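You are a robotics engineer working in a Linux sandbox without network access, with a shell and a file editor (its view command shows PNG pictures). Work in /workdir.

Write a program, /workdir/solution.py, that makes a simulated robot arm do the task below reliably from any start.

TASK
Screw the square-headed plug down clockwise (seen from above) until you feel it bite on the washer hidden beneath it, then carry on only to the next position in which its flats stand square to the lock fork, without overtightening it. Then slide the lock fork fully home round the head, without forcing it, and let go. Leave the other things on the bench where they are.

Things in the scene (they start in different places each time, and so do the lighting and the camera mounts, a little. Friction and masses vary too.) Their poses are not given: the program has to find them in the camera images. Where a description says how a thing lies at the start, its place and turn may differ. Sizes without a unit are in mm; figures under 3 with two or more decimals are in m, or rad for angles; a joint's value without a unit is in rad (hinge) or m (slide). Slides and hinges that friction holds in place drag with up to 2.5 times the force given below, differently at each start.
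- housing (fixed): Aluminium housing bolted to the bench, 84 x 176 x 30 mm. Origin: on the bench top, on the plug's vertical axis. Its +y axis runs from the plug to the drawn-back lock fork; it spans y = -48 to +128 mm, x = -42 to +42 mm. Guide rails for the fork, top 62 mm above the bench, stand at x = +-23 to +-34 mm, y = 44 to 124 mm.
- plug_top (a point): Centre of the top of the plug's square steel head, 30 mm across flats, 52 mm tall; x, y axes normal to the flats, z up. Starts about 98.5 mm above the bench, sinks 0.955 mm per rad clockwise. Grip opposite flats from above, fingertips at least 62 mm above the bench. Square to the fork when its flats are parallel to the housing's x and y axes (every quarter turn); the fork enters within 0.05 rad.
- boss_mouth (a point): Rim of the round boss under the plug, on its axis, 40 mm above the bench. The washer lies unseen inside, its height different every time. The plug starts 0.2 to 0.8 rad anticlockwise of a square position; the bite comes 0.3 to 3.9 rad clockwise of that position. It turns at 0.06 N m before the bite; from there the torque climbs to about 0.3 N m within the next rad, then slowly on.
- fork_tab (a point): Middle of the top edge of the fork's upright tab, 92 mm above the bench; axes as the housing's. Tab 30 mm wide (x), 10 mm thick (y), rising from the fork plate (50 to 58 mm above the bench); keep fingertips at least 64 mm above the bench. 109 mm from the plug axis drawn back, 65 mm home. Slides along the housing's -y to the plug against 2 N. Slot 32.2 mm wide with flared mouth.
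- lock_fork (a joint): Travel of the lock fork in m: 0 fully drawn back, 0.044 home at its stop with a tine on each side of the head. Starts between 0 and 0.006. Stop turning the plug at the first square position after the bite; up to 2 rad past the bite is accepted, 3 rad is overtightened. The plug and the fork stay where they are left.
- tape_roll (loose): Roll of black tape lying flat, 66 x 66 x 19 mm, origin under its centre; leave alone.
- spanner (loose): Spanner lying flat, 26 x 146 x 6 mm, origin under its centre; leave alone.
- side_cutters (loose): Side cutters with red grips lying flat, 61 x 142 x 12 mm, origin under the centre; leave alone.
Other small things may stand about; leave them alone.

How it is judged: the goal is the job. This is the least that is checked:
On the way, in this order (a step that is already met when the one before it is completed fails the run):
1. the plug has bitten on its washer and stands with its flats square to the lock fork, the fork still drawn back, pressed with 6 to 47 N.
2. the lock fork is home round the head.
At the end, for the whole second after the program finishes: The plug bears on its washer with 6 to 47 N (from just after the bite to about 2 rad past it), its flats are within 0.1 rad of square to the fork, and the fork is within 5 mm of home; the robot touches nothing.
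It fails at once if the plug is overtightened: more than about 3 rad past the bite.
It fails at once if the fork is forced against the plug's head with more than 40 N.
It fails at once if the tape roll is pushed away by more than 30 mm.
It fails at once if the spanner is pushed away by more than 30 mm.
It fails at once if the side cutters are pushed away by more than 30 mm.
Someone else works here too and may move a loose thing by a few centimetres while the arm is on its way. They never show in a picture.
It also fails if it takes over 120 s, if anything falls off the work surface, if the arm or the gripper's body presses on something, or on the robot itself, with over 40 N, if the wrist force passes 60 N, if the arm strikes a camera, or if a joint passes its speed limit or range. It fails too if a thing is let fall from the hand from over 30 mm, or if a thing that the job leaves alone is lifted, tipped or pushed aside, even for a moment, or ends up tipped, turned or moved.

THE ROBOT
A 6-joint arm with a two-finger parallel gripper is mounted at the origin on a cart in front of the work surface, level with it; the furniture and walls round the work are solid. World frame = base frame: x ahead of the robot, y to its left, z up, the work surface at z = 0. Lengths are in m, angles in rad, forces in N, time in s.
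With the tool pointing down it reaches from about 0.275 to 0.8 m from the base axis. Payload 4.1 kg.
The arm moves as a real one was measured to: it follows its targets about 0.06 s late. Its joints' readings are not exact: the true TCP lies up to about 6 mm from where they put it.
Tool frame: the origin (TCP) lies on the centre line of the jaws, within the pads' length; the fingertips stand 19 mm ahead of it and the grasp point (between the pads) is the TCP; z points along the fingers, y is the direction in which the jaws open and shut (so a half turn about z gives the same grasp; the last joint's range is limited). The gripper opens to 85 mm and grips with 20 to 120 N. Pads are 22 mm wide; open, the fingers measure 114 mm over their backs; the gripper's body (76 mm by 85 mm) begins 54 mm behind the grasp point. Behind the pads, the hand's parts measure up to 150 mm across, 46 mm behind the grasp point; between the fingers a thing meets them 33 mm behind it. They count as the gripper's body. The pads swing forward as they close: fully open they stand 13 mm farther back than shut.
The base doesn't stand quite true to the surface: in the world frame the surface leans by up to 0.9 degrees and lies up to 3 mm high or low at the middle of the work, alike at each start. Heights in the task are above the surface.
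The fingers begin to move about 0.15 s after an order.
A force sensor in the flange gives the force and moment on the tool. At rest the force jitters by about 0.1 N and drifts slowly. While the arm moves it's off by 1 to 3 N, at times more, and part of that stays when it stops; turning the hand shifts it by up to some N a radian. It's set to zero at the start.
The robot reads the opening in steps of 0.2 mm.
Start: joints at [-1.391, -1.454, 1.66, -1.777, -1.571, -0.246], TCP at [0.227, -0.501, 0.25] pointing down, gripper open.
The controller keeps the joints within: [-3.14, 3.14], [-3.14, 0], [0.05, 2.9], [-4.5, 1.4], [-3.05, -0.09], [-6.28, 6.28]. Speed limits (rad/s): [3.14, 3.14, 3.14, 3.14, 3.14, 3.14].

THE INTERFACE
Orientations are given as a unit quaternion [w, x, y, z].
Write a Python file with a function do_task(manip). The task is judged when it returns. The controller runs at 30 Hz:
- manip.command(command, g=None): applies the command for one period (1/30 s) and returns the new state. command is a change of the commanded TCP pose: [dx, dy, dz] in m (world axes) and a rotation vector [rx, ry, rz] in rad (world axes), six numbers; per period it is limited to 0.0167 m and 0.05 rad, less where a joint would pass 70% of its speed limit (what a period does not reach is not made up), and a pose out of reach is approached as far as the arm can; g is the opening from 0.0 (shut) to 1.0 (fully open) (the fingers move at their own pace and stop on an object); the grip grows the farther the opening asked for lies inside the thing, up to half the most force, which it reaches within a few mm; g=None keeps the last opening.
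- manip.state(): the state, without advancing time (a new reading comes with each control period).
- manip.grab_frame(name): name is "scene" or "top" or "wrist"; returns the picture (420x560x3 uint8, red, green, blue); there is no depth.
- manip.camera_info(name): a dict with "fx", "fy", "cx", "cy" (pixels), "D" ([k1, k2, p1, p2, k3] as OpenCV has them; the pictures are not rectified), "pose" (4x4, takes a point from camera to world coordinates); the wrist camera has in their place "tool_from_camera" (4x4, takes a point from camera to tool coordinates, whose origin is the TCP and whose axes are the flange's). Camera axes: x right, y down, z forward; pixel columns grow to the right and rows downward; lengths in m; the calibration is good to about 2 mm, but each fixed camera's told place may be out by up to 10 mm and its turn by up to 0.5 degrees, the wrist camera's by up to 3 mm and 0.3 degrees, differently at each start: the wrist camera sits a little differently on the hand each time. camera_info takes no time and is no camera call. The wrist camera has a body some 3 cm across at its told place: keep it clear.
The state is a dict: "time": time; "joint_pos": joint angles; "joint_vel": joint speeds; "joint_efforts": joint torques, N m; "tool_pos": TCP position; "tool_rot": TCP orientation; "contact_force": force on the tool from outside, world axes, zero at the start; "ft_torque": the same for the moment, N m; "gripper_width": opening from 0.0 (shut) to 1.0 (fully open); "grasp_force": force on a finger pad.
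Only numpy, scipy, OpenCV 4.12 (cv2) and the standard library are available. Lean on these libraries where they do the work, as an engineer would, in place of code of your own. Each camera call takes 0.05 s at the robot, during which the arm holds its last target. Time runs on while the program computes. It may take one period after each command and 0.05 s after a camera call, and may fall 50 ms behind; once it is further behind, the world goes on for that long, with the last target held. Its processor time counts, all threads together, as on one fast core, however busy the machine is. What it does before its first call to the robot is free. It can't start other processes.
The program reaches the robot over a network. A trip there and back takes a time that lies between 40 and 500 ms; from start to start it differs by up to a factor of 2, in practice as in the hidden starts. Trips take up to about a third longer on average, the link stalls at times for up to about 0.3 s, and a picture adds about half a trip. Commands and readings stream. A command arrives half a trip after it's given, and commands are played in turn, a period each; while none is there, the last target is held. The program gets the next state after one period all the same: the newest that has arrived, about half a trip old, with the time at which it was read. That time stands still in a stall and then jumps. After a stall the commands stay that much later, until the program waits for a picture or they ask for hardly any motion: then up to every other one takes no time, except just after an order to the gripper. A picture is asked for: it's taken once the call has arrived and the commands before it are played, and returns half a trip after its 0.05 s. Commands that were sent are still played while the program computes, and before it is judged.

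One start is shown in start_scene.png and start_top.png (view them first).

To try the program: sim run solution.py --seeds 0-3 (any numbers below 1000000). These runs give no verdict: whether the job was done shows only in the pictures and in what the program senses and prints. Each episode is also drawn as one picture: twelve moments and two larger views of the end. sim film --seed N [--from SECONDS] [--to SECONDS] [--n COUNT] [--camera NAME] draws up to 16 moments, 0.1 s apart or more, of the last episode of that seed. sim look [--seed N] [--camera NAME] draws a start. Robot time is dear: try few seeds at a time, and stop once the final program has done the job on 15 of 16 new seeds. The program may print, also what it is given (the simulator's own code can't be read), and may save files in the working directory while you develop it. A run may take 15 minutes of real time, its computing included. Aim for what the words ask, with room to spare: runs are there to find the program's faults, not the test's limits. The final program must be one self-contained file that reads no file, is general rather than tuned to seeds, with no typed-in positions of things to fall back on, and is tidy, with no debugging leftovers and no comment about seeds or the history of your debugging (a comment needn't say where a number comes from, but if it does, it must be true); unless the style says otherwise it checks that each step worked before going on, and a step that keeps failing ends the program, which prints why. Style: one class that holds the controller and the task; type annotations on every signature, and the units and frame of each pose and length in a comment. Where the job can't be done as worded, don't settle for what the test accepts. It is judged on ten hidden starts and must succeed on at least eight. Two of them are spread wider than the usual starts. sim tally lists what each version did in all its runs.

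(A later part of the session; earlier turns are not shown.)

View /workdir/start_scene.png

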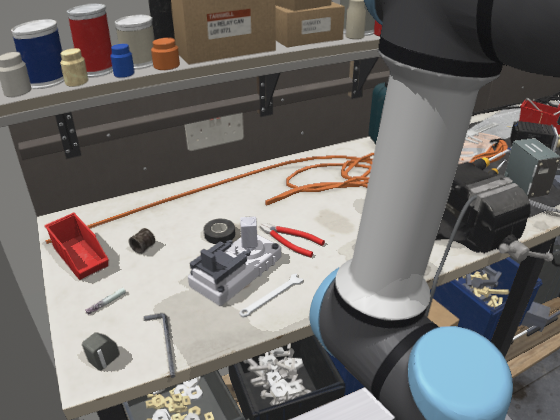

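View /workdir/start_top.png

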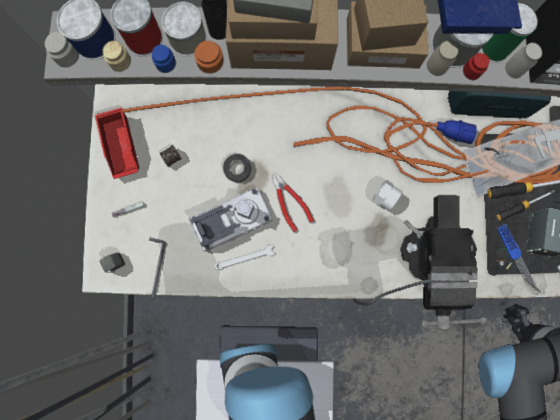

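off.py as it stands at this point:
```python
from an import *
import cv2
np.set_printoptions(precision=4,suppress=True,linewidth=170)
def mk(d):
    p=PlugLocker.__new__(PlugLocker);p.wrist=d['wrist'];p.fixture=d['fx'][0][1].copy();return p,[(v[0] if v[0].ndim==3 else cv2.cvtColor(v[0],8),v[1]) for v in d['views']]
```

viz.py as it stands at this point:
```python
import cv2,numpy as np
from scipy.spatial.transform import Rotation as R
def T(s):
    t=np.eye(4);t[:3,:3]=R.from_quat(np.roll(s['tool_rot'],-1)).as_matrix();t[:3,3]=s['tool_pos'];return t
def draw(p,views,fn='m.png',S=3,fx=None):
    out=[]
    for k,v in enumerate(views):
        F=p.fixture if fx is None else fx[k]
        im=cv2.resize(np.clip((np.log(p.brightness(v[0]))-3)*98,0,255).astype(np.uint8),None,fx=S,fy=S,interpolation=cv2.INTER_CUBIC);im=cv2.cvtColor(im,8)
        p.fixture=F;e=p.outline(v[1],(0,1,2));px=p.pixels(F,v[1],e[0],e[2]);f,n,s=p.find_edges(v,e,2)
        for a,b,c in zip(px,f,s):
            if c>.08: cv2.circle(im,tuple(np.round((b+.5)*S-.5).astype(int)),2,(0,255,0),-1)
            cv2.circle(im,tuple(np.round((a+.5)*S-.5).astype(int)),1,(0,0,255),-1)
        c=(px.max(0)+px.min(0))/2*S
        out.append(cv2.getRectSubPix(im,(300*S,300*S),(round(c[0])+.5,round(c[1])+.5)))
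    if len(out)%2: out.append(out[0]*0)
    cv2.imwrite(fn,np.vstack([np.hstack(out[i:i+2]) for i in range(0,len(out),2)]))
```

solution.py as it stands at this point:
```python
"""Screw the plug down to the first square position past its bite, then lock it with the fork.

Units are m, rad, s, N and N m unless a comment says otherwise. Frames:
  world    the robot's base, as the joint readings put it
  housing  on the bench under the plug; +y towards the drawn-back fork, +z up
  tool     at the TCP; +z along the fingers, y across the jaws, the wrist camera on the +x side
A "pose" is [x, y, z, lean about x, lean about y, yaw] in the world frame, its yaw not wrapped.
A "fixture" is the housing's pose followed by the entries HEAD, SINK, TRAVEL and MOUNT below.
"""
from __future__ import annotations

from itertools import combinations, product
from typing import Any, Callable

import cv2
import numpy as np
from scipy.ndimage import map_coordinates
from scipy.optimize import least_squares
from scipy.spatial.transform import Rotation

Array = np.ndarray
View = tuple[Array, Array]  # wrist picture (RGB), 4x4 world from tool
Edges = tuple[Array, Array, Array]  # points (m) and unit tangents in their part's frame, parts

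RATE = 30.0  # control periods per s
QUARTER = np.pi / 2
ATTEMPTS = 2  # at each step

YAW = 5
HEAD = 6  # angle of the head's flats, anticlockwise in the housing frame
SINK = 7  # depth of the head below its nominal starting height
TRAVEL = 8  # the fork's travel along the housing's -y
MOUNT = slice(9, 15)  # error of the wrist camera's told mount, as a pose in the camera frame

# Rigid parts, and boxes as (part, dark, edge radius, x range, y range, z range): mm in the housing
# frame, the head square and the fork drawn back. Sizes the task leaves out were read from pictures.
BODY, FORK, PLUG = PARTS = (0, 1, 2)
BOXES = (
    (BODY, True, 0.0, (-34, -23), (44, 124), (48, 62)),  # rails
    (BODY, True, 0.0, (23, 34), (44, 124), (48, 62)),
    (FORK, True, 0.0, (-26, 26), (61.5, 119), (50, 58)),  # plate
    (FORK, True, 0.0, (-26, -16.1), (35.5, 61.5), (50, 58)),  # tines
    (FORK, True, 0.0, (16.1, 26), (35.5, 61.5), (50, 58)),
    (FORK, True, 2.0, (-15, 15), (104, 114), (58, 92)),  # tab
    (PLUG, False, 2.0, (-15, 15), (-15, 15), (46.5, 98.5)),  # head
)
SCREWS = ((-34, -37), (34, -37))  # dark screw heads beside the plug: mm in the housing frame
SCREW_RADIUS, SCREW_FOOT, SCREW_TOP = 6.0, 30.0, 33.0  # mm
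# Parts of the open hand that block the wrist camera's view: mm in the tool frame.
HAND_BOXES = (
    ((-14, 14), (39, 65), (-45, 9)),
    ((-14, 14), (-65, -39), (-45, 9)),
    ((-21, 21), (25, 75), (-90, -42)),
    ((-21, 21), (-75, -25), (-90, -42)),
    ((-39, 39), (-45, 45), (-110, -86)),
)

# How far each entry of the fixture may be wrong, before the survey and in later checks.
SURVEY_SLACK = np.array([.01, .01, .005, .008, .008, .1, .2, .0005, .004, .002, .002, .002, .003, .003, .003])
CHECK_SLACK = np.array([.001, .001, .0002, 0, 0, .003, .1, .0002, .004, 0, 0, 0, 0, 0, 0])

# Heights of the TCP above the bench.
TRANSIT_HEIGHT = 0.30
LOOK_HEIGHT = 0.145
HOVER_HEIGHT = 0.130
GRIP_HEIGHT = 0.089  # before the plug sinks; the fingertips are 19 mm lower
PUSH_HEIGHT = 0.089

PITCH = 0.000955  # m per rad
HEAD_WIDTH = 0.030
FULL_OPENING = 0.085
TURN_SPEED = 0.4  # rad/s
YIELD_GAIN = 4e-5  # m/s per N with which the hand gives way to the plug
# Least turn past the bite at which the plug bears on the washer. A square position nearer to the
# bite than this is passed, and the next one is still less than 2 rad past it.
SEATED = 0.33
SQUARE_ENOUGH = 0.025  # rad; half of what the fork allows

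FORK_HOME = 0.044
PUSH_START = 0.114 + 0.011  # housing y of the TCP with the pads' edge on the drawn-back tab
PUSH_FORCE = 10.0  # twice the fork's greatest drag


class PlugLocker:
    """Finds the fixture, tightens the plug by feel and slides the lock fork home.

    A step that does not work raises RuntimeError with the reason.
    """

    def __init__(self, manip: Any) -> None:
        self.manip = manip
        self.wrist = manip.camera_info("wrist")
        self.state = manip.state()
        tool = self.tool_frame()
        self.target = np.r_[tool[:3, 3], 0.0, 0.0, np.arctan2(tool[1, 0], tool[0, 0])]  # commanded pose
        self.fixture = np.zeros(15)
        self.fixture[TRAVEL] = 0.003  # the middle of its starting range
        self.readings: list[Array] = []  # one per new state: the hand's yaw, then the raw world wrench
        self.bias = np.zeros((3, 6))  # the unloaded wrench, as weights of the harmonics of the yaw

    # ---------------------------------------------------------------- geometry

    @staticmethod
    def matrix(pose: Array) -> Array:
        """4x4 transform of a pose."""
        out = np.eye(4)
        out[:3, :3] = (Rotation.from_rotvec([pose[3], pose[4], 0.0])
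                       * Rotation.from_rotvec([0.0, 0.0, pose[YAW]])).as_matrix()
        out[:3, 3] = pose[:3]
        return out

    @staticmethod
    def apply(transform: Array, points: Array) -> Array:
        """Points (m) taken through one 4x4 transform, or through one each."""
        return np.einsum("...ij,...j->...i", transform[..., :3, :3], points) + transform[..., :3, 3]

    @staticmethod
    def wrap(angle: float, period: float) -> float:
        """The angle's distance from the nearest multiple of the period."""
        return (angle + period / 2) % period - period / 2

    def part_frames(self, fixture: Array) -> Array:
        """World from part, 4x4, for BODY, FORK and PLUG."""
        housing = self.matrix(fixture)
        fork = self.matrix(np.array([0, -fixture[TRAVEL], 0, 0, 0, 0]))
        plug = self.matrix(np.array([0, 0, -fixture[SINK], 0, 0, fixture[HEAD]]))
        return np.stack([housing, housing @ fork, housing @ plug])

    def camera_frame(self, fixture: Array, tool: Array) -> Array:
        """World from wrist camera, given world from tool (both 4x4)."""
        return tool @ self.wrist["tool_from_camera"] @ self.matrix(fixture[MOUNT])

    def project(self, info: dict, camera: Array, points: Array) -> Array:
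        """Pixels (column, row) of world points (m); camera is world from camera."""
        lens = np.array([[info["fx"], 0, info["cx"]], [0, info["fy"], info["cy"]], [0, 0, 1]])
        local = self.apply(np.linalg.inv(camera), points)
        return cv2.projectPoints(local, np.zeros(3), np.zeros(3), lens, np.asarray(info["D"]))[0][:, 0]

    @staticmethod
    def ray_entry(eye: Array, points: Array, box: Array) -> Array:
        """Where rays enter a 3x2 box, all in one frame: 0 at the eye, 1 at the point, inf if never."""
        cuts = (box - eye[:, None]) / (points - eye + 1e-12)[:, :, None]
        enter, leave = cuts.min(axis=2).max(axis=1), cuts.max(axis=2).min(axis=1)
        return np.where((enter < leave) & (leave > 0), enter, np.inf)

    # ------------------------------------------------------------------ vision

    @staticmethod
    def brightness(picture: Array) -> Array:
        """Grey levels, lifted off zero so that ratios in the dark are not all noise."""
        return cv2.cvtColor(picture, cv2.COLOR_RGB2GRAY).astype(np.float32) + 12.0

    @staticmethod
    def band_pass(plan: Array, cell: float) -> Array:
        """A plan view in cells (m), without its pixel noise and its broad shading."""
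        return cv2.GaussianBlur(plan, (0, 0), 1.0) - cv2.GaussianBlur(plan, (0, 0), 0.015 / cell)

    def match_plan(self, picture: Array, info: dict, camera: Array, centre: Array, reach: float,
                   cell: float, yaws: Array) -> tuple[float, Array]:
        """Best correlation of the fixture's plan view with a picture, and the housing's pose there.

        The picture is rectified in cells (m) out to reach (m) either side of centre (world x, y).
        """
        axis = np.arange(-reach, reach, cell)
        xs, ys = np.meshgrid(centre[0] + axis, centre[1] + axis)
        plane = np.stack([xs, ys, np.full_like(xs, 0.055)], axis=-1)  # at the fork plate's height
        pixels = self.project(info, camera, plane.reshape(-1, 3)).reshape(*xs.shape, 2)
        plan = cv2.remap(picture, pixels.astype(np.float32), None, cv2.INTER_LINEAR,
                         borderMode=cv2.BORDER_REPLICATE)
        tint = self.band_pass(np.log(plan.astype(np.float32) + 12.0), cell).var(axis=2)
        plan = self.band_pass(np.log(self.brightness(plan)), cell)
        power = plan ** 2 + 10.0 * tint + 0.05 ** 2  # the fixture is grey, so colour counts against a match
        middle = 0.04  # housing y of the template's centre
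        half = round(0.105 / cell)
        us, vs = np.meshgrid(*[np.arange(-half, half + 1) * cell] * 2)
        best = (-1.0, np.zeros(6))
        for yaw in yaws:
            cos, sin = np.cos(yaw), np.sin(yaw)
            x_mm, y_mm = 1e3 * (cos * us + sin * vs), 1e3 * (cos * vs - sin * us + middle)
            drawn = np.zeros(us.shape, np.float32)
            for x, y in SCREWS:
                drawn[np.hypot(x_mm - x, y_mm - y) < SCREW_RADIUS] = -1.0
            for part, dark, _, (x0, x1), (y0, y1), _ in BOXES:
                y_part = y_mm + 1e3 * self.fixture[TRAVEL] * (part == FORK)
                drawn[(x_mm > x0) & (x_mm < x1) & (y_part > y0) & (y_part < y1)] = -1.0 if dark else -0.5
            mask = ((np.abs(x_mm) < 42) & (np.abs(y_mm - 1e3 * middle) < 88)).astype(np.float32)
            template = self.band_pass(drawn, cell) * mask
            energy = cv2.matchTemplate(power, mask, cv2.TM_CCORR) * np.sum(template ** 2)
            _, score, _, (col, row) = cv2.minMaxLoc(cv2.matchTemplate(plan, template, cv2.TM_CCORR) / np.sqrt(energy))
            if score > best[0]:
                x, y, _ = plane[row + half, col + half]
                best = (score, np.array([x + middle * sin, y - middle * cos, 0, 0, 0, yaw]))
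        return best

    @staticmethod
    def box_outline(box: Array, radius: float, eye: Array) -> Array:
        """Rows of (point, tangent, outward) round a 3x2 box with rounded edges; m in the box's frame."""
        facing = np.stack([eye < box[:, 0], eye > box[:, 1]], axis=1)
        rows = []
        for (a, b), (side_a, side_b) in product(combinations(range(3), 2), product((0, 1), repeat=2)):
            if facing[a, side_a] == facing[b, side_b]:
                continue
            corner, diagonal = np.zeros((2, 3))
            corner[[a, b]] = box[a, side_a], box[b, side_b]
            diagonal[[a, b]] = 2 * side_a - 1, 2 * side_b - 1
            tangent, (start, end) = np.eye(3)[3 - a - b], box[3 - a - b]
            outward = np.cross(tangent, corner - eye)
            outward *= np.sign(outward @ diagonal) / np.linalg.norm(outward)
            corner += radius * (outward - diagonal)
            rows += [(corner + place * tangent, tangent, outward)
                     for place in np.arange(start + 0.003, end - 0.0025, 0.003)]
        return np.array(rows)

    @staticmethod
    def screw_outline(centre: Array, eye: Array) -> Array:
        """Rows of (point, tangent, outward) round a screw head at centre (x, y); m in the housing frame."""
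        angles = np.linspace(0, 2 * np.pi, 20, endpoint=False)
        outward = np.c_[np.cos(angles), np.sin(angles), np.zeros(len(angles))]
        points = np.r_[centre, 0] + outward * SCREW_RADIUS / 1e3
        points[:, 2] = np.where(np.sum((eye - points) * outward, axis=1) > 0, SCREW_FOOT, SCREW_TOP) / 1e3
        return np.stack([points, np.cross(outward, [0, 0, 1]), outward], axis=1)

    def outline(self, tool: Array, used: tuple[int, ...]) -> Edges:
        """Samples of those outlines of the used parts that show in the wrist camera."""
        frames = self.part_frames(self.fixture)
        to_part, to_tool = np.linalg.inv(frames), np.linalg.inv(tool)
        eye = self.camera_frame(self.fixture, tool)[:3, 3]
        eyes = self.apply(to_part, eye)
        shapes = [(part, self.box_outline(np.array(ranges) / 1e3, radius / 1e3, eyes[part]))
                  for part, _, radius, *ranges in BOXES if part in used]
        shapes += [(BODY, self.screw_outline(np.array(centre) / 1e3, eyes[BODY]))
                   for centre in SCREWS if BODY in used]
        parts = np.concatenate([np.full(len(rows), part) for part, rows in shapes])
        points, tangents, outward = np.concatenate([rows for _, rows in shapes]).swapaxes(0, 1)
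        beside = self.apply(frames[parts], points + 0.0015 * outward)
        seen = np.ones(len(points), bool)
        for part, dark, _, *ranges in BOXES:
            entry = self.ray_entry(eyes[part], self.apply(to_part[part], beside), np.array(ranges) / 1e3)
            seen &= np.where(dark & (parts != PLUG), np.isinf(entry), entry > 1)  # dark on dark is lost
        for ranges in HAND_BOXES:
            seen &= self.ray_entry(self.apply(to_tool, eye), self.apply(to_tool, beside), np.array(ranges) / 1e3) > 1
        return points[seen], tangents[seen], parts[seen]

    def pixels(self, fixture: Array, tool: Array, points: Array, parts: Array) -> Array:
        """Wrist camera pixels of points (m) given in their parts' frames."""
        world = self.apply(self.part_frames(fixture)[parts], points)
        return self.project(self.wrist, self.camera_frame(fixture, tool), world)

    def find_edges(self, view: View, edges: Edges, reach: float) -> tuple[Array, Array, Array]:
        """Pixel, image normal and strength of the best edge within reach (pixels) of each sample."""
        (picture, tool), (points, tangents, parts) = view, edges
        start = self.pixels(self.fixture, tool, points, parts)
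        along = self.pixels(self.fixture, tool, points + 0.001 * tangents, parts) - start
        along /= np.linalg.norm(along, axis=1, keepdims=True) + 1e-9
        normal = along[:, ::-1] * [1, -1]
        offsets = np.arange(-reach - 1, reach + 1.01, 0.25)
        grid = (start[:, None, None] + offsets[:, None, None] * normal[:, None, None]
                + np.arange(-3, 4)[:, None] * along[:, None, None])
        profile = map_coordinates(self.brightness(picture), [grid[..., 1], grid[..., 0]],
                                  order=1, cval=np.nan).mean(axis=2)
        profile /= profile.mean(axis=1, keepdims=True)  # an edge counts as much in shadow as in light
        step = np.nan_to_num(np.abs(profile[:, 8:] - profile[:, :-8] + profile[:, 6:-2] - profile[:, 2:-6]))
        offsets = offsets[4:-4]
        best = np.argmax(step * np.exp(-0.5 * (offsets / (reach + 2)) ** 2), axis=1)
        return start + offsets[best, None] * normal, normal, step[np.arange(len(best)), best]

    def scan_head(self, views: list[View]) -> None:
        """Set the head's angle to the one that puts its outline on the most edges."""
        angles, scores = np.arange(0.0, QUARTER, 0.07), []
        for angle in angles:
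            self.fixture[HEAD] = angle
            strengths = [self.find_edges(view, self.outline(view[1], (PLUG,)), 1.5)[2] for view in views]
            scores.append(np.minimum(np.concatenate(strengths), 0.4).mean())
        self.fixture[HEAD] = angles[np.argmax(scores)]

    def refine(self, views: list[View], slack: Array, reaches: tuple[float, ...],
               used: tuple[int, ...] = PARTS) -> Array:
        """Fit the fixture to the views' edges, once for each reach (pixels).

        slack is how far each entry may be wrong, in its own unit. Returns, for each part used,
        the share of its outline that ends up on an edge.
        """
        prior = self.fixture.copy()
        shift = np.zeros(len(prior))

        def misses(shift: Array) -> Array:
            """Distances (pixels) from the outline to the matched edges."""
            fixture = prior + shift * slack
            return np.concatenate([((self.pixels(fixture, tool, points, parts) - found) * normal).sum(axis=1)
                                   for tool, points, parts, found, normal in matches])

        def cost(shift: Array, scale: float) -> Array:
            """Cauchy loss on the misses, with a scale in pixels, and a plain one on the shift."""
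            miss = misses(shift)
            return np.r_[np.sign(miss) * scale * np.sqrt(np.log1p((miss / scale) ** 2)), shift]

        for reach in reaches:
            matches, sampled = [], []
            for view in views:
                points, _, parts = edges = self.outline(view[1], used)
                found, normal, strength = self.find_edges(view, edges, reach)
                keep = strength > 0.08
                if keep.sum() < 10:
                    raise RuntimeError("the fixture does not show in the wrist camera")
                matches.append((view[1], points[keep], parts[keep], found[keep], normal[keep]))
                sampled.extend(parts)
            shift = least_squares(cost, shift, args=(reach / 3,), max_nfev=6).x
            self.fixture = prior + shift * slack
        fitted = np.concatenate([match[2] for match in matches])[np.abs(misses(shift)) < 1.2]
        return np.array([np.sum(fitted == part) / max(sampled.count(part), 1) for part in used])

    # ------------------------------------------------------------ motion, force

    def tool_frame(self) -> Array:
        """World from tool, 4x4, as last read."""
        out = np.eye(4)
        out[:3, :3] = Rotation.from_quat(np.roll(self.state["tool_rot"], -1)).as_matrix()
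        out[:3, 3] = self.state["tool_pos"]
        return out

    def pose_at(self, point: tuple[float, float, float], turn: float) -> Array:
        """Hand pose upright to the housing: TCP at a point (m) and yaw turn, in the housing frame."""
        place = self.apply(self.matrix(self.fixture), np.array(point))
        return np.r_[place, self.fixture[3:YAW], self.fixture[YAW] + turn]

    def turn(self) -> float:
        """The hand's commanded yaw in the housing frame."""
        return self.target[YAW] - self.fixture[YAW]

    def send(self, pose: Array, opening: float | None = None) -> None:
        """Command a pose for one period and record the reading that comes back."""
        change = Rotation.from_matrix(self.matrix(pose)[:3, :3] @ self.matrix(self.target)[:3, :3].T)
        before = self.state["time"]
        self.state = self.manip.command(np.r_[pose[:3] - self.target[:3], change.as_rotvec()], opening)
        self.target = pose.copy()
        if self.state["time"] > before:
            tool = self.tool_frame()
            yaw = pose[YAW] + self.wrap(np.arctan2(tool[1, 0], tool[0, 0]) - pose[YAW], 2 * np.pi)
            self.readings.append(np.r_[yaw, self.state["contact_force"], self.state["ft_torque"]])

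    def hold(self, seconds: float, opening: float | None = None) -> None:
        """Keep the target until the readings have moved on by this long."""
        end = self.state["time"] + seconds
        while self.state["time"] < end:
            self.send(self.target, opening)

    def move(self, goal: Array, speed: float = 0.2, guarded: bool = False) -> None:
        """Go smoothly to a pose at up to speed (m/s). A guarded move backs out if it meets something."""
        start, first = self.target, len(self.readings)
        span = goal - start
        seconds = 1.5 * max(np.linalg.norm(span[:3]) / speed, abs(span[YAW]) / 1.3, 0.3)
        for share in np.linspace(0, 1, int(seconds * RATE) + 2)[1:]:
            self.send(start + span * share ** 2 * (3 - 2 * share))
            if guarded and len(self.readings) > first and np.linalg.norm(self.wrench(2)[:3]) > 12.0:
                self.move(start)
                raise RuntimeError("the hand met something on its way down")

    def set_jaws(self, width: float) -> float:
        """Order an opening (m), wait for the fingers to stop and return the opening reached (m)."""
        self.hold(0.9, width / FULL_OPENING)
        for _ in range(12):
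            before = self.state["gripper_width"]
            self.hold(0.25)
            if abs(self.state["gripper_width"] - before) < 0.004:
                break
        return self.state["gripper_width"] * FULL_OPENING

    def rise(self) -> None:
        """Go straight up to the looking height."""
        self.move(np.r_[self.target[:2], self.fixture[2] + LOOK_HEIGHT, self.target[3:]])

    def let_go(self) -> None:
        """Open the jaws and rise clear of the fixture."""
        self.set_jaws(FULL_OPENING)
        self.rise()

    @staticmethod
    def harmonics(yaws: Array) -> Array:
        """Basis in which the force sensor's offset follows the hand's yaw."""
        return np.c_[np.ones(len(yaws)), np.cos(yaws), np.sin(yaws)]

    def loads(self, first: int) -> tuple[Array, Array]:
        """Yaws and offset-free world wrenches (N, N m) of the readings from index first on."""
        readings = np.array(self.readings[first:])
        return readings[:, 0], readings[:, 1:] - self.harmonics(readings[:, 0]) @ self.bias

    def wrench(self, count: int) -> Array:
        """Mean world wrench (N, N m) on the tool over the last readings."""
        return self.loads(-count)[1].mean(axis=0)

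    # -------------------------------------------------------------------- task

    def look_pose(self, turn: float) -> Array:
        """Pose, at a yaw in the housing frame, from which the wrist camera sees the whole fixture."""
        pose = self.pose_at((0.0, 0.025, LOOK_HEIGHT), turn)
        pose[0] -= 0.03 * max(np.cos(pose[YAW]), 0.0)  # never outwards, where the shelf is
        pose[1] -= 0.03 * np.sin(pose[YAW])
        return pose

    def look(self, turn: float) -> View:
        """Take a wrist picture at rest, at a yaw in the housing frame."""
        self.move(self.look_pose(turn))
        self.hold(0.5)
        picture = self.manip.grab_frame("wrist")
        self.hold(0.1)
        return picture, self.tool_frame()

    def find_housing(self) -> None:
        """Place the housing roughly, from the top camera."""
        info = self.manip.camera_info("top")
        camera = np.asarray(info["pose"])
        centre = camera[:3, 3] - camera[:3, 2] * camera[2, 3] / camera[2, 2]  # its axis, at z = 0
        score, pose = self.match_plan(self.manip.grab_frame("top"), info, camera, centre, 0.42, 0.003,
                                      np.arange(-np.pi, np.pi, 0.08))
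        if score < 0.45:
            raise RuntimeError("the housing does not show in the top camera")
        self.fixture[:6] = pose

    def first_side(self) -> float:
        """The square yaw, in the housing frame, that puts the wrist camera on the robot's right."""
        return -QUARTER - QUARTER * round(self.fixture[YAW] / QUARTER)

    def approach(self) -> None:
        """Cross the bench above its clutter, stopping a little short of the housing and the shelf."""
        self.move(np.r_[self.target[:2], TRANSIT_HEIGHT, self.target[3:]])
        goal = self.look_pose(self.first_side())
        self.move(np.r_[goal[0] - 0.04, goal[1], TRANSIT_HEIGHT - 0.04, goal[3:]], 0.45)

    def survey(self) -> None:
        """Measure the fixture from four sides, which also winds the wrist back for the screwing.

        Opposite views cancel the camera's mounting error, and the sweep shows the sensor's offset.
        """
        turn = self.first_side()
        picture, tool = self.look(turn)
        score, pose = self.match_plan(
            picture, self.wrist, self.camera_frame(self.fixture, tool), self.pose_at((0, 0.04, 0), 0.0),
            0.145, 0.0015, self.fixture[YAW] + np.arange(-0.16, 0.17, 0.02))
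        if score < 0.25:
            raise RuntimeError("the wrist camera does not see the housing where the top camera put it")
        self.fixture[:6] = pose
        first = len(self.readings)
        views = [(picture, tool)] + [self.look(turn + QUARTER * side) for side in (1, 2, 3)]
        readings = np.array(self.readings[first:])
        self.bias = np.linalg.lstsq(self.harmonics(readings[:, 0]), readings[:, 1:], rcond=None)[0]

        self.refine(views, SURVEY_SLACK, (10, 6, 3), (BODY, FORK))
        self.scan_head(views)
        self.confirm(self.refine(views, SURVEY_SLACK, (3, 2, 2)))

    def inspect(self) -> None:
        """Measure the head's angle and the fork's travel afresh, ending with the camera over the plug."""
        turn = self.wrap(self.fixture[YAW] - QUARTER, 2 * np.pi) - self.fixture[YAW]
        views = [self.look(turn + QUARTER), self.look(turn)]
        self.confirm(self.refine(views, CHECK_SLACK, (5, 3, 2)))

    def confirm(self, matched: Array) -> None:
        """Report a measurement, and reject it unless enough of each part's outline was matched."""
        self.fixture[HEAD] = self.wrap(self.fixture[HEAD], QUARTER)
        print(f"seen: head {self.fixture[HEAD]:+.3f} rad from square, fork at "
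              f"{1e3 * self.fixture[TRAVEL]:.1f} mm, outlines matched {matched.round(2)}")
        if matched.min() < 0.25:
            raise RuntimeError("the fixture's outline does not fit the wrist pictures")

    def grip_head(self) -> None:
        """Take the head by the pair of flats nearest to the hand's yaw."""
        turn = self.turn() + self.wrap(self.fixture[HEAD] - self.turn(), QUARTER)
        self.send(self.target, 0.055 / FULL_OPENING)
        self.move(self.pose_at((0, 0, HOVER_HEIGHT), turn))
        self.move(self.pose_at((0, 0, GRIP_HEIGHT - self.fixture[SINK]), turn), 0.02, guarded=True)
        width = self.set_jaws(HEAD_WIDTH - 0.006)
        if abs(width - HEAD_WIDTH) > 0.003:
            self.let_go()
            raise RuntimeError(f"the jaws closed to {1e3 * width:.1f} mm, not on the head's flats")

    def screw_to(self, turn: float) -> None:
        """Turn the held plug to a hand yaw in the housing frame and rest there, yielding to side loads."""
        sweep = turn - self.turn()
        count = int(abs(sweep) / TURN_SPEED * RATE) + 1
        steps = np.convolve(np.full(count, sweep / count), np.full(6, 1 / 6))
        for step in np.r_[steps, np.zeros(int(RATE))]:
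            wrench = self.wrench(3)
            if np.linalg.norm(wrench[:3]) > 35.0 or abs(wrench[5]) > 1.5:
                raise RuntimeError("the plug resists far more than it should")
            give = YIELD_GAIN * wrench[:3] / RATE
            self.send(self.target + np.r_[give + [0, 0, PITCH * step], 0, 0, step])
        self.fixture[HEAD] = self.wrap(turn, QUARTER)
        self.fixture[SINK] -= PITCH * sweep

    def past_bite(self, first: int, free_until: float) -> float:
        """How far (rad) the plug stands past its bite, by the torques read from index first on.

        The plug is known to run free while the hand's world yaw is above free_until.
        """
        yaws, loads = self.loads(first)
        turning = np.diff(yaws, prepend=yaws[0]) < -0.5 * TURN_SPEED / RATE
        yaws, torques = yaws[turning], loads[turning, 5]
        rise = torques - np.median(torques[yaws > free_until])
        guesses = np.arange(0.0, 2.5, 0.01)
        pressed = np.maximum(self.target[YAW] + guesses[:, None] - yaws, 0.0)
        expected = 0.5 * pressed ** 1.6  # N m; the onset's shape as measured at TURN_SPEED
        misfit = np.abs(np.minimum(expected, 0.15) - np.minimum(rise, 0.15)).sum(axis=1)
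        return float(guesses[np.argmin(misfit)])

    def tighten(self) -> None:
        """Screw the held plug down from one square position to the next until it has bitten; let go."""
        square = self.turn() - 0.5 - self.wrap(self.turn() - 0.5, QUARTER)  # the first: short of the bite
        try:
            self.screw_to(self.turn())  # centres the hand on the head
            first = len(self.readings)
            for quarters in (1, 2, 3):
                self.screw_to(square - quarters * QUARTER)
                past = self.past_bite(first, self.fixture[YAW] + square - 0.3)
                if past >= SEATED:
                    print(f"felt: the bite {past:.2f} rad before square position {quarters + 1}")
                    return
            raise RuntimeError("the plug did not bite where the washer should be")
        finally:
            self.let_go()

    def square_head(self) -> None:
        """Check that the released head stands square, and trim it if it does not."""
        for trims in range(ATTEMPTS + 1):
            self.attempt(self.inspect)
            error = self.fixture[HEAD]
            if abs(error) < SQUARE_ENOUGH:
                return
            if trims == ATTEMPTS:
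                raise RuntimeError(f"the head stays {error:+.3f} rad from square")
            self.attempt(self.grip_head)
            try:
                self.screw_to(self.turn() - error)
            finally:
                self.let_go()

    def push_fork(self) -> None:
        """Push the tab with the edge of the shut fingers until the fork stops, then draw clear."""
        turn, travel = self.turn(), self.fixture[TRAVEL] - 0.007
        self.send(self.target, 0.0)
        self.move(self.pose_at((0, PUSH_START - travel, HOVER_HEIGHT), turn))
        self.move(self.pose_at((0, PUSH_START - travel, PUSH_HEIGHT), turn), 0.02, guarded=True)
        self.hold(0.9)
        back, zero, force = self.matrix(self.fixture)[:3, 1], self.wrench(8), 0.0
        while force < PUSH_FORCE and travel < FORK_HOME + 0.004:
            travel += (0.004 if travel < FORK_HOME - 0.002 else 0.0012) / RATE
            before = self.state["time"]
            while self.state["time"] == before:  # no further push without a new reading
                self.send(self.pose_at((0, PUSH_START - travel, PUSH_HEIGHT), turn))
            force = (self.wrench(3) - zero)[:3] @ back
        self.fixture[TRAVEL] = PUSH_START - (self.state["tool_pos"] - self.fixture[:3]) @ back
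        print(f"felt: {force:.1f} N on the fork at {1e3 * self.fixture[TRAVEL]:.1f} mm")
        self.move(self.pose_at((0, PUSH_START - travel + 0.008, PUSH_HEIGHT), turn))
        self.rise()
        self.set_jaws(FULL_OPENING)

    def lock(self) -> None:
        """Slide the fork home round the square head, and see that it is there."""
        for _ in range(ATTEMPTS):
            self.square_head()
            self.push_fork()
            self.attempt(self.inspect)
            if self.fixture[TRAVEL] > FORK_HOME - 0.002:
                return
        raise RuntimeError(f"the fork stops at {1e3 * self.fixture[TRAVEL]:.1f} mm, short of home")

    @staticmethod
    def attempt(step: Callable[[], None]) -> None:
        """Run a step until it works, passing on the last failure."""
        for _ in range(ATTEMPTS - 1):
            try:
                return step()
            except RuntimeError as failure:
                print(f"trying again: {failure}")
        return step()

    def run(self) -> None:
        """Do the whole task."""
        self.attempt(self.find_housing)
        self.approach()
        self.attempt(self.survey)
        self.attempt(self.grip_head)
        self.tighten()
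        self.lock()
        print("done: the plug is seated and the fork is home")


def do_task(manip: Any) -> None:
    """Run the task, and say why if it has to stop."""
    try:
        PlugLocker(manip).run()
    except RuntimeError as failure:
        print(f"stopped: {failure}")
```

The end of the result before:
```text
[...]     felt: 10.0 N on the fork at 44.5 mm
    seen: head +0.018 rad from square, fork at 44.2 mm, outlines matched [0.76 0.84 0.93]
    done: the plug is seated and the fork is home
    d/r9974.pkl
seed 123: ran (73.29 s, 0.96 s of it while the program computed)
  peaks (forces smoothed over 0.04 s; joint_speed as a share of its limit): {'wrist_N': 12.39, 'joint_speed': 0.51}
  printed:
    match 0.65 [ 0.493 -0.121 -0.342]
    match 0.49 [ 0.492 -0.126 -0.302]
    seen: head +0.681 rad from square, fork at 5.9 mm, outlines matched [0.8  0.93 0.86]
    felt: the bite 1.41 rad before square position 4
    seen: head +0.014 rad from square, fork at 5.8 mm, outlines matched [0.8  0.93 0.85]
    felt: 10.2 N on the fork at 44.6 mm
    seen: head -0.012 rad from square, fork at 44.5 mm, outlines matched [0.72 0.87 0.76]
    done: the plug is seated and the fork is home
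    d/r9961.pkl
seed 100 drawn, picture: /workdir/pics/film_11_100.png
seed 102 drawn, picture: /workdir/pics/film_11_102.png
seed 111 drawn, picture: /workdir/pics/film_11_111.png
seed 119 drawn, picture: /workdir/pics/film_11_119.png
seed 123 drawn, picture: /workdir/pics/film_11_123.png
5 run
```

```bash
cd /workdir; cat > t4.py <<'E'
from off import *
from viz import draw
P=[]
for n in sys.argv[1:]:
    d=load(n);print(n)
    for f in d['fx'][1:]:print(f[2])
    s=d['ph']=='tighten';a=d['yaw'][s][-1]-d['yaw'][s];P.append((n,a,d['w'][s,5]));print('maxF',np.abs(d['w'][s]).max(0))
    s=d['ph']=='push_fork';P.append((n,d['time'][s],d['w'][s,:3]@PlugLocker.matrix(f[2])[:3,:3]))
plot(P,H=190);p,V=mk(d)
draw(p,V[4:8],'m1.png',fx=[d['fx'][k][2] for k in(2,2,3,3)])
E
python3 t4.py 9955 9969 9974 9961
```

View /workdir/m.png

View /workdir/m1.png

```text
9955
[ 0.5227  0.1497 -0.0028 -0.0039  0.0083 -0.4439  0.2191  0.0003  0.005   0.0012 -0.0015 -0.0009  0.001  -0.004   0.0012]
[ 0.5228  0.1497 -0.0028 -0.0039  0.0083 -0.4441 -0.0172  0.0035  0.005   0.0012 -0.0015 -0.0009  0.001  -0.004   0.0012]
[ 0.5228  0.1496 -0.0028 -0.0039  0.0083 -0.4426 -0.0182  0.0035  0.0441  0.0012 -0.0015 -0.0009  0.001  -0.004   0.0012]
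maxF [2.0099 1.804  3.9074 0.4304 0.5648 0.3003]
9969
[ 0.5105  0.0699 -0.0051 -0.0042  0.01   -0.1865  0.3944  0.0004  0.0057  0.0014  0.0018 -0.0003  0.0022 -0.0042  0.0007]
[ 0.5105  0.0699 -0.005  -0.0042  0.01   -0.1868  0.0082  0.0037  0.0056  0.0014  0.0018 -0.0003  0.0022 -0.0042  0.0007]
[ 0.5106  0.0698 -0.005  -0.0042  0.01   -0.1855  0.0052  0.0037  0.0443  0.0014  0.0018 -0.0003  0.0022 -0.0042  0.0007]
maxF [1.8185 1.5912 3.987  0.3288 0.4679 0.6771]
9974
[ 0.5835 -0.0091 -0.0018 -0.0049  0.0058 -0.3491  0.3426  0.      0.0036  0.0003 -0.002  -0.0009  0.0057 -0.0044  0.0058]
[ 0.5835 -0.0089 -0.0018 -0.0049  0.0058 -0.349   0.0203  0.0018  0.0037  0.0003 -0.002  -0.0009  0.0057 -0.0044  0.0058]
[ 0.5835 -0.009  -0.0019 -0.0049  0.0058 -0.3483  0.0182  0.0019  0.0442  0.0003 -0.002  -0.0009  0.0057 -0.0044  0.0058]
maxF [2.2644 2.103  3.685  0.324  0.4954 0.7484]
9961
[ 0.4908 -0.126  -0.001  -0.0045  0.007  -0.303   0.6814  0.0001  0.0059  0.0016  0.0001 -0.0001  0.0019 -0.0045  0.007 ]
[ 0.4908 -0.126  -0.001  -0.0045  0.007  -0.3034  0.0145  0.0052  0.0058  0.0016  0.0001 -0.0001  0.0019 -0.0045  0.007 ]
[ 0.491  -0.1259 -0.0011 -0.0045  0.007  -0.3019 -0.0121  0.0054  0.0445  0.0016  0.0001 -0.0001  0.0019 -0.0045  0.007 ]
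maxF [1.2892 1.9175 3.6432 0.3269 0.3099 0.7863]
```

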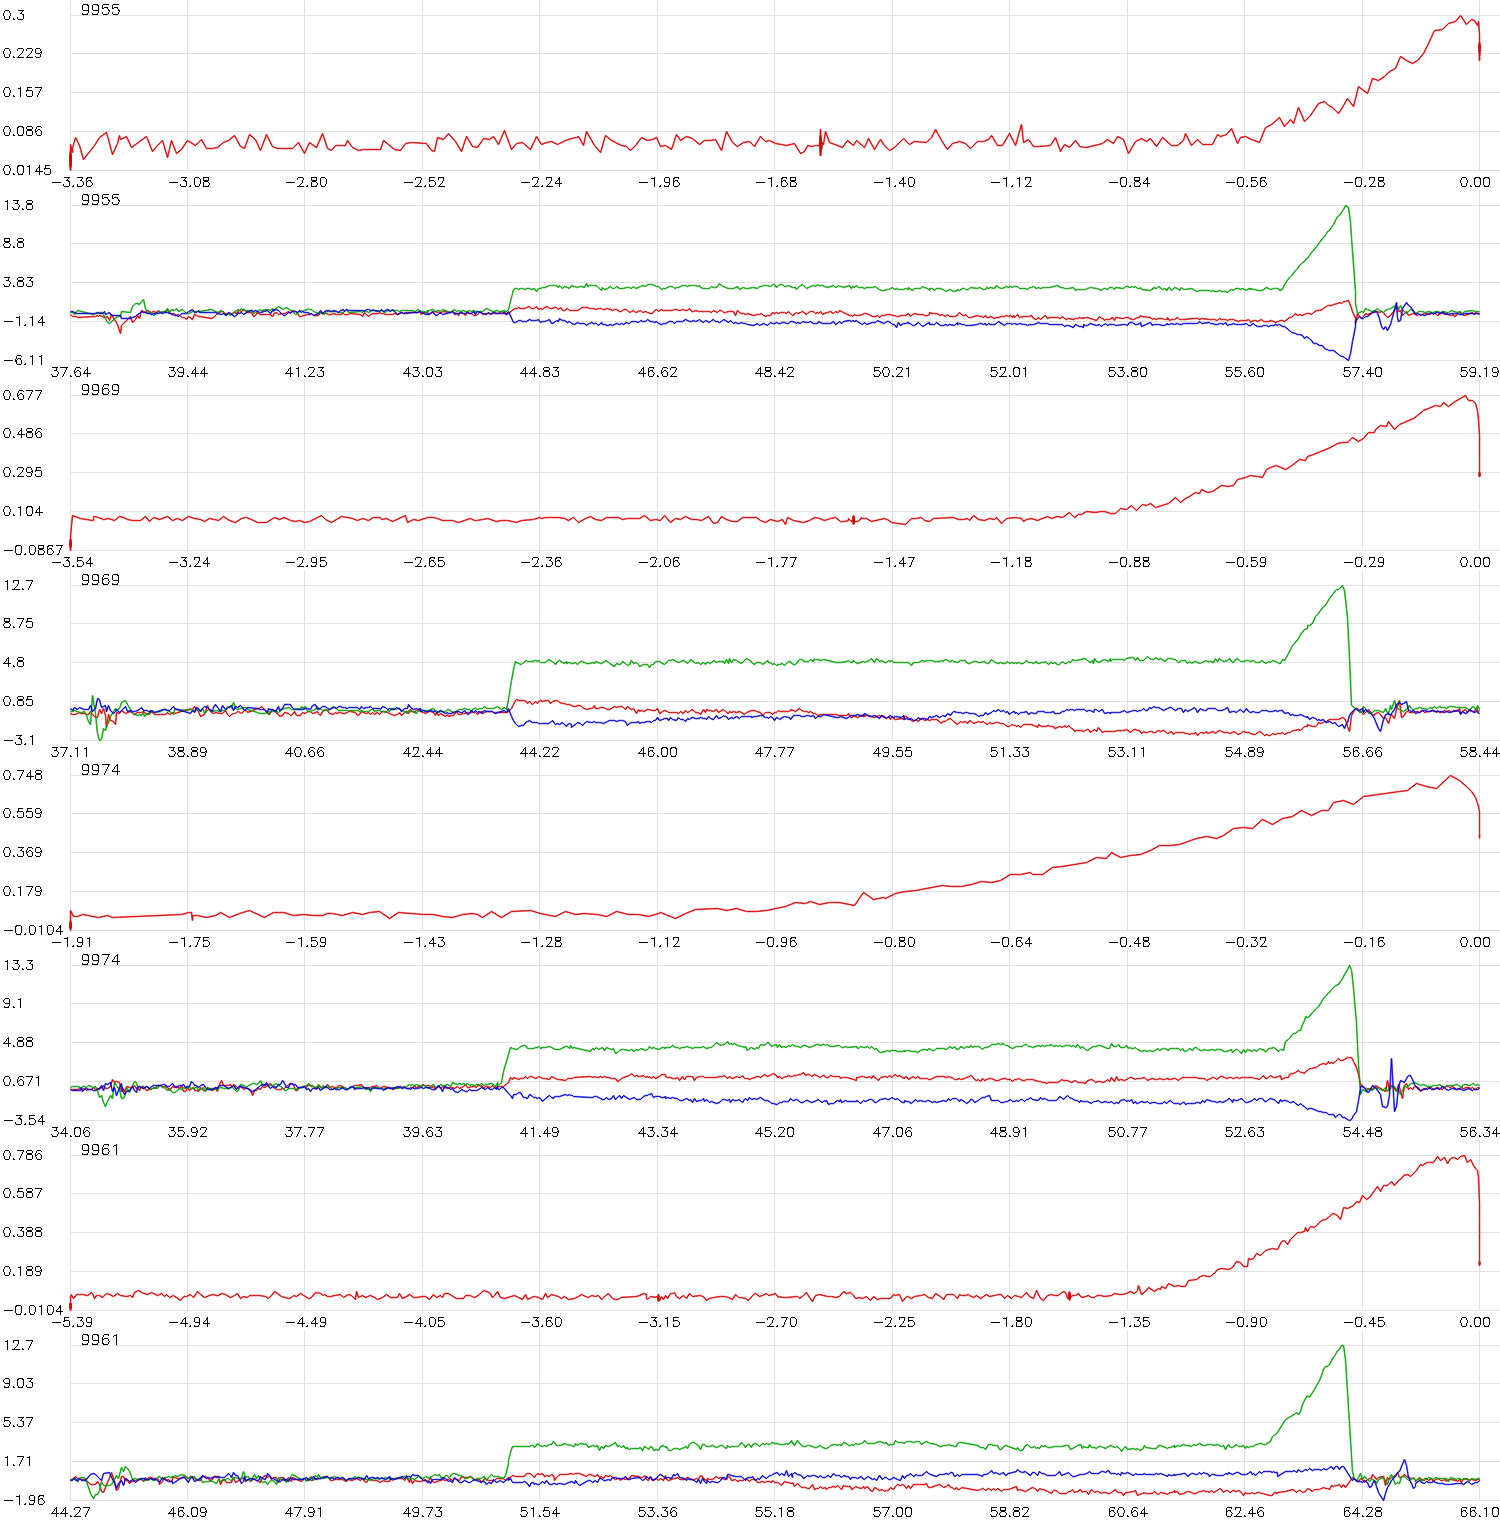

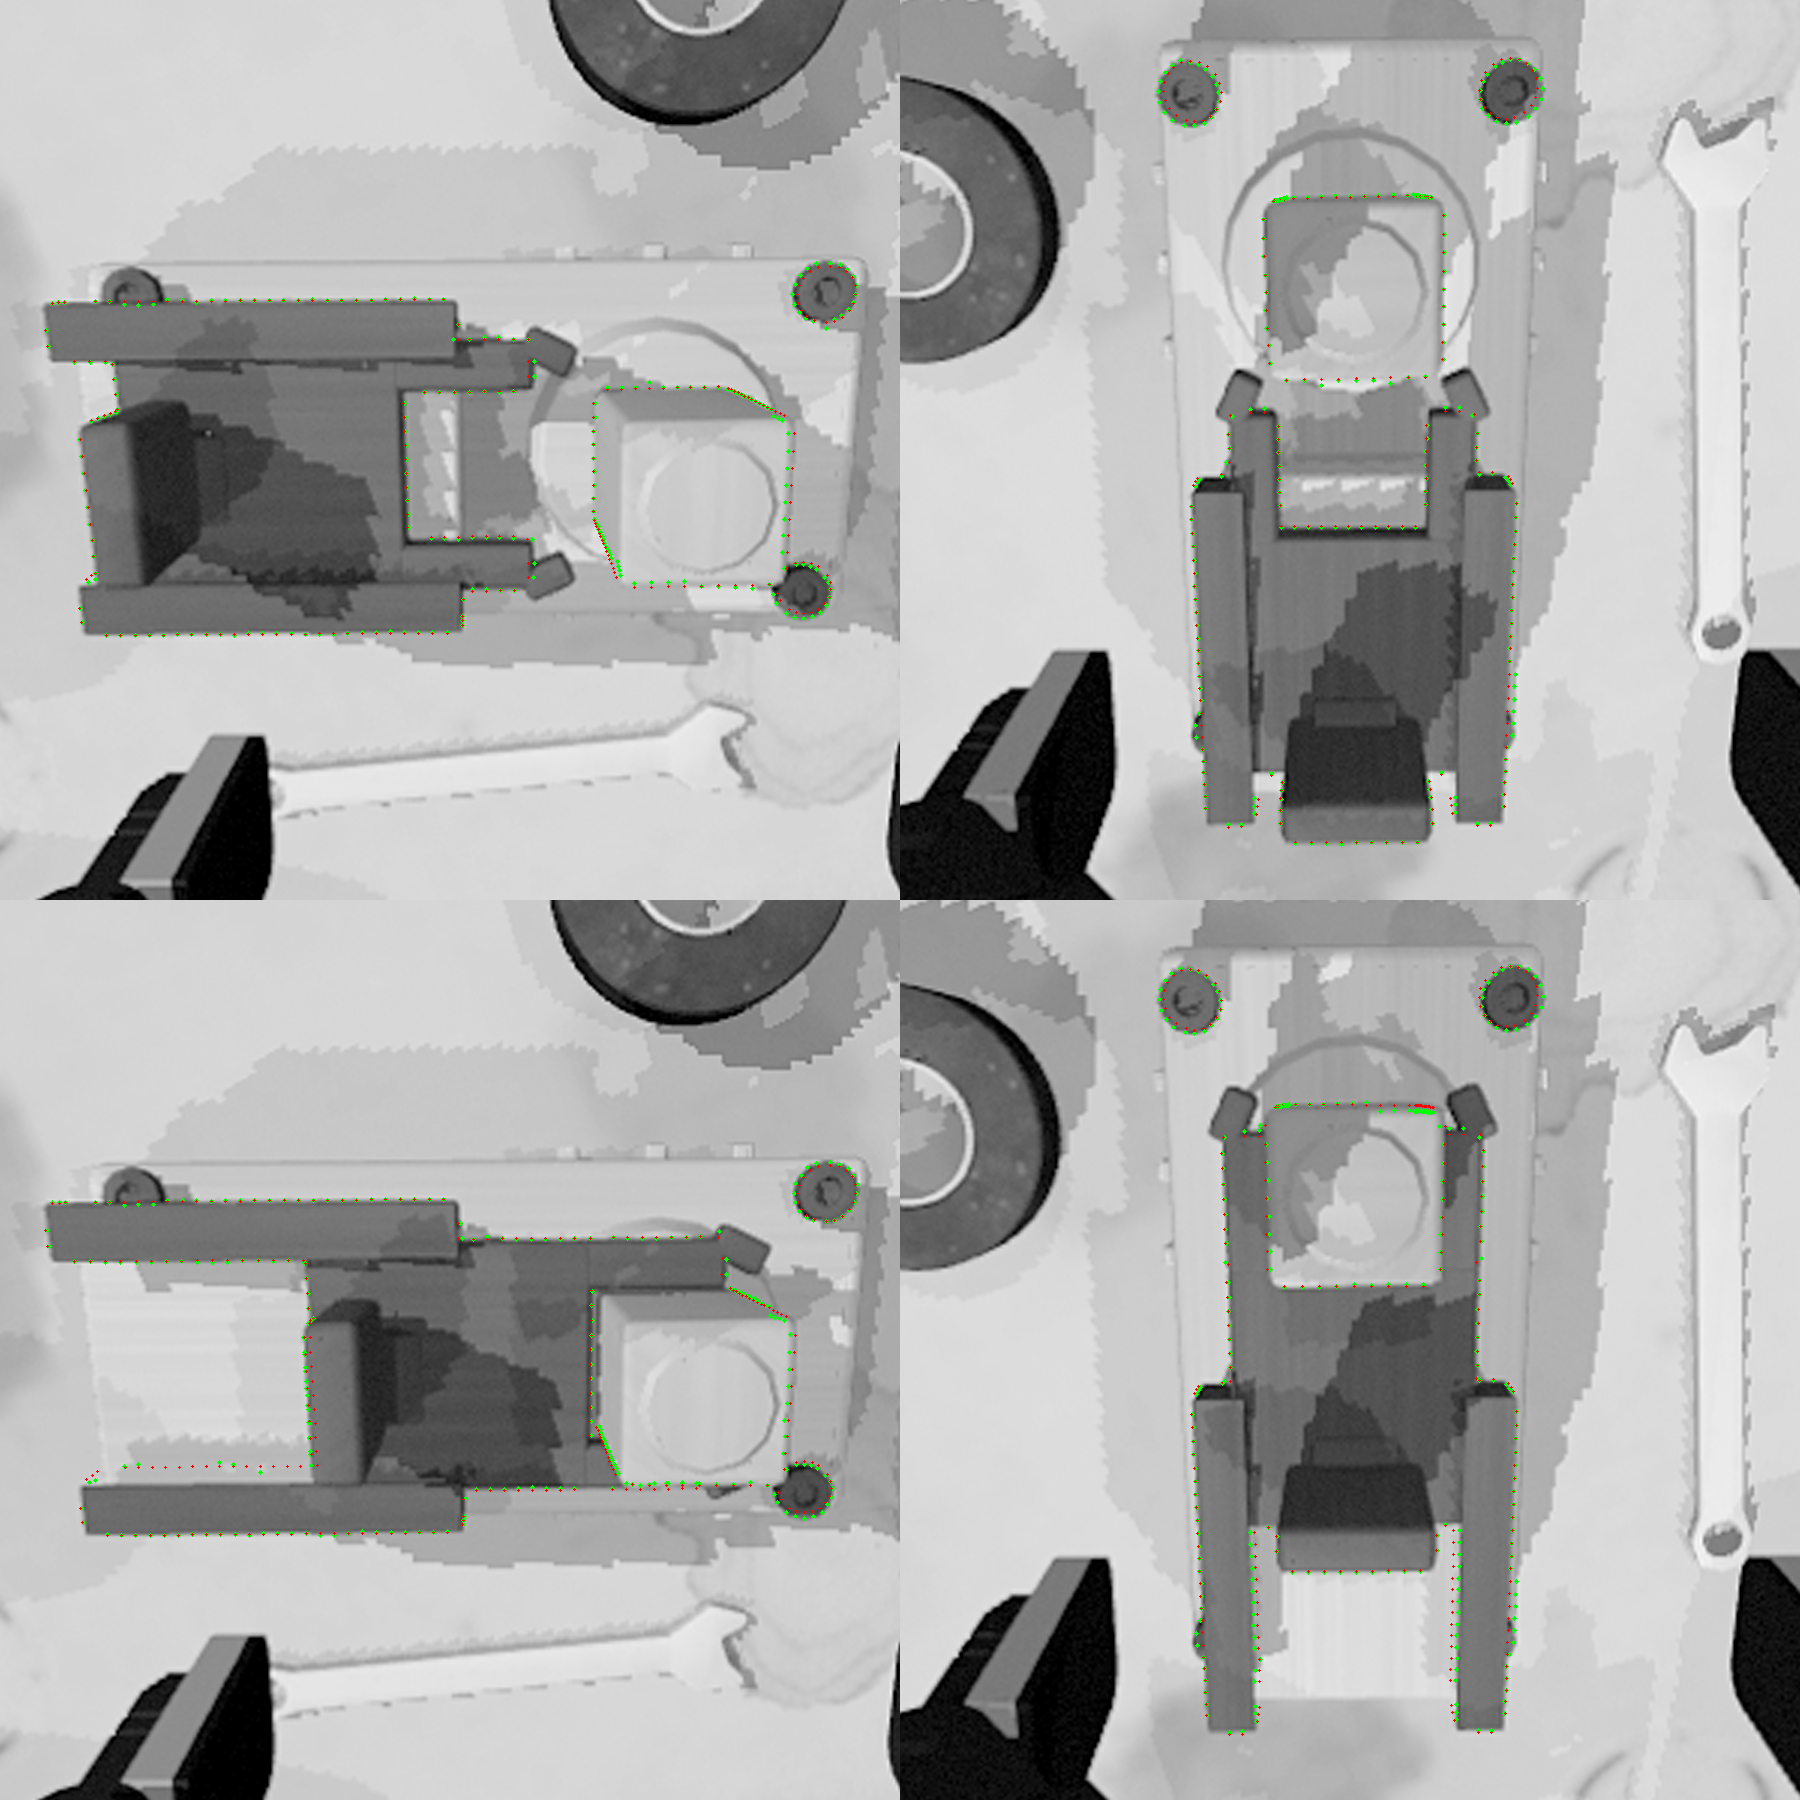

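```bash
cd /workdir; python3 - <<'E'
s=open('solution.py').read()
def rep(a,b):
    global s
    assert a in s,a
    s=s.replace(a,b)
rep('''            outward *= np.sign''','''            spacing = 0.0025 * np.linalg.norm(corner + start * tangent - eye) / np.linalg.norm(outward)
            outward *= np.sign''')
rep("np.arange(start + 0.003, end - 0.0025, 0.003)]","np.arange(end - 0.003, start + 0.0025, -spacing)]  # even in the picture")
rep("np.arange(-0.16, 0.17, 0.02)","np.arange(-0.24, 0.25, 0.02)")
rep("0.145, 0.0015","0.15, 0.0015")
rep("matched.min() < 0.25","matched.min() < 0.45")
open('solution.py','w').write(s)
E
cat > t5.py <<'E'
from off import *
for n in '9955 9969 9974 9961 9976 9959'.split():
    d=load(n);p,V=mk(d);print(n)
    p.refine(V[:4],SURVEY_SLACK,(10,6,3),(BODY,FORK));p.scan_head(V[:4]);p.confirm(p.refine(V[:4],SURVEY_SLACK,(3,2,2)));F=p.fixture.copy();print(F)
    k=(len(V)-4)//2
    p.fixture[HEAD]=0;p.fixture[SINK]=d['fx'][2][1][SINK];p.confirm(p.refine(V[4:4+k],CHECK_SLACK,(5,3,2)))
    p.fixture[TRAVEL]=.0445;p.confirm(p.refine(V[4+k:],CHECK_SLACK,(5,3,2)))
    s=d['ph']=='tighten';R=np.c_[d['yaw'][s],d['raw'][s]];p.bias=d['bias'];fu=R[0,0]-F[HEAD]-.3
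    p.target=np.zeros(6);p.target[5]=R[-1,0];p.readings=list(R);b=R[-1,0]+p.past_bite(0,fu);o=[]
    for x in(-.2,0,.1,.2,.25,.3,.35,.4,.5):
        p.target[5]=b-x;p.readings=list(R[R[:,0]>b-x+.02]);o.append((x,round(p.past_bite(0,fu),2)))
    print(o)
E
OMP_NUM_THREADS=1 python3 t5.py
cat solution.py tail.txt > exp.py; cat >> exp.py <<'E'
def _t(self):
    self.fixture[YAW]+=.09;PlugLocker.tighten(self);self.fixture[YAW]-=.09
Dev.tighten=_t
_c=[]
def _p(self):
    global FORK_HOME
    FORK_HOME=.044 if _c else .022;_c.append(1);PlugLocker.push_fork(self);FORK_HOME=.044
Dev.push_fork=_p
E
sim run exp.py --seeds 106
```

```text
9955
seen: head +0.214 rad from square, fork at 5.0 mm, outlines matched [0.81 0.93 0.92]
[ 0.5227  0.1497 -0.0028 -0.0042  0.0087 -0.4436  0.2143  0.0002  0.005   0.0011 -0.0015 -0.0009  0.001  -0.0035  0.0013]
seen: head -0.016 rad from square, fork at 4.9 mm, outlines matched [0.79 0.89 0.94]
seen: head -0.014 rad from square, fork at 44.1 mm, outlines matched [0.69 0.85 0.93]
[(-0.2, 0.09), (0, 0.08), (0.1, 0.19), (0.2, 0.23), (0.25, 0.28), (0.3, 0.33), (0.35, 0.37), (0.4, 0.4), (0.5, 0.5)]
9969
seen: head +0.388 rad from square, fork at 5.7 mm, outlines matched [0.79 0.89 0.92]
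[ 0.5104  0.0698 -0.005  -0.004   0.0098 -0.188   0.3875  0.0003  0.0057  0.0015  0.0019 -0.0003  0.0029 -0.0048  0.0026]
seen: head +0.001 rad from square, fork at 5.7 mm, outlines matched [0.78 0.91 0.96]
seen: head +0.001 rad from square, fork at 44.3 mm, outlines matched [0.65 0.85 0.91]
[(-0.2, 0.1), (0, 0.1), (0.1, 0.13), (0.2, 0.23), (0.25, 0.27), (0.3, 0.31), (0.35, 0.36), (0.4, 0.41), (0.5, 0.5)]
9974
seen: head +0.345 rad from square, fork at 3.6 mm, outlines matched [0.86 0.95 0.92]
[ 0.5835 -0.0091 -0.0019 -0.0052  0.0054 -0.349   0.345  -0.      0.0036  0.0005 -0.0019 -0.0008  0.0062 -0.0054  0.0061]
seen: head +0.018 rad from square, fork at 3.6 mm, outlines matched [0.83 0.96 0.94]
seen: head +0.014 rad from square, fork at 44.2 mm, outlines matched [0.75 0.86 0.95]
[(-0.2, 0.06), (0, 0.07), (0.1, 0.08), (0.2, 0.2), (0.25, 0.25), (0.3, 0.3), (0.35, 0.34), (0.4, 0.39), (0.5, 0.5)]
9961
seen: head +0.691 rad from square, fork at 5.9 mm, outlines matched [0.81 0.94 0.82]
[ 0.4908 -0.1261 -0.0009 -0.0053  0.0072 -0.3025  0.6908  0.0001  0.0059  0.0016  0.0001 -0.0001  0.0017 -0.0045  0.0069]
seen: head +0.004 rad from square, fork at 6.0 mm, outlines matched [0.82 0.92 0.79]
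seen: head +0.009 rad from square, fork at 44.4 mm, outlines matched [0.71 0.88 0.88]
[(-0.2, 0.07), (0, 0.0), (0.1, 0.12), (0.2, 0.21), (0.25, 0.26), (0.3, 0.3), (0.35, 0.35), (0.4, 0.4), (0.5, 0.5)]
9976
seen: head +0.612 rad from square, fork at 5.2 mm, outlines matched [0.83 0.92 0.89]
[ 0.55    0.0803 -0.0028 -0.0047  0.008   0.4634  0.6118 -0.0002  0.0052  0.0029 -0.0003 -0.0005  0.0044 -0.0026  0.0047]
seen: head +0.006 rad from square, fork at 4.9 mm, outlines matched [0.83 0.91 0.93]
seen: head +0.007 rad from square, fork at 44.1 mm, outlines matched [0.74 0.92 0.98]
[(-0.2, 0.09), (0, 0.15), (0.1, 0.18), (0.2, 0.22), (0.25, 0.27), (0.3, 0.32), (0.35, 0.36), (0.4, 0.4), (0.5, 0.5)]
9959
seen: head +0.441 rad from square, fork at 1.5 mm, outlines matched [0.8  0.91 0.91]
[ 0.4839  0.0053 -0.0027 -0.0082  0.0048 -0.3969  0.4414  0.0004  0.0015  0.0009 -0.0014 -0.0008  0.0036 -0.0061  0.0041]
seen: head -0.003 rad from square, fork at 1.4 mm, outlines matched [0.8  0.93 0.86]
seen: head +0.010 rad from square, fork at 44.4 mm, outlines matched [0.62 0.84 1.  ]
[(-0.2, 0.0), (0, 0.09), (0.1, 0.13), (0.2, 0.22), (0.25, 0.26), (0.3, 0.3), (0.35, 0.35), (0.4, 0.4), (0.5, 0.5)]
seed 106: ran (99.4 s, 1.47 s of it while the program computed)
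  peaks (forces smoothed over 0.04 s; joint_speed as a share of its limit): {'wrist_N': 13.84, 'joint_speed': 0.45}
  printed:
    match 0.75 [ 0.468 -0.116 -0.022]
    match 0.64 [ 0.472 -0.106 -0.002]
    seen: head +0.221 rad from square, fork at 2.3 mm, outlines matched [0.85 0.9  0.98]
    felt: the bite 0.63 rad before square position 2
    seen: head +0.076 rad from square, fork at 2.1 mm, outlines matched [0.87 0.92 0.99]
    seen: head -0.009 rad from square, fork at 2.2 mm, outlines matched [0.87 0.92 0.97]
    felt: 2.8 N on the fork at 25.5 mm
    seen: head -0.011 rad from square, fork at 25.7 mm, outlines matched [0.83 0.96 0.91]
    seen: head -0.014 rad from square, fork at 25.8 mm, outlines matched [0.83 0.95 0.9 ]
    felt: 10.0 N on the fork at 44.6 mm
    seen: head -0.013 rad from square, fork at 44.2 mm, outlines matched [0.78 0.88 0.94]
    done: the plug is seated and the fork is home
    d/r9958.pkl
seed 106 drawn, picture: /workdir/pics/film_12_106.png
1 run
```

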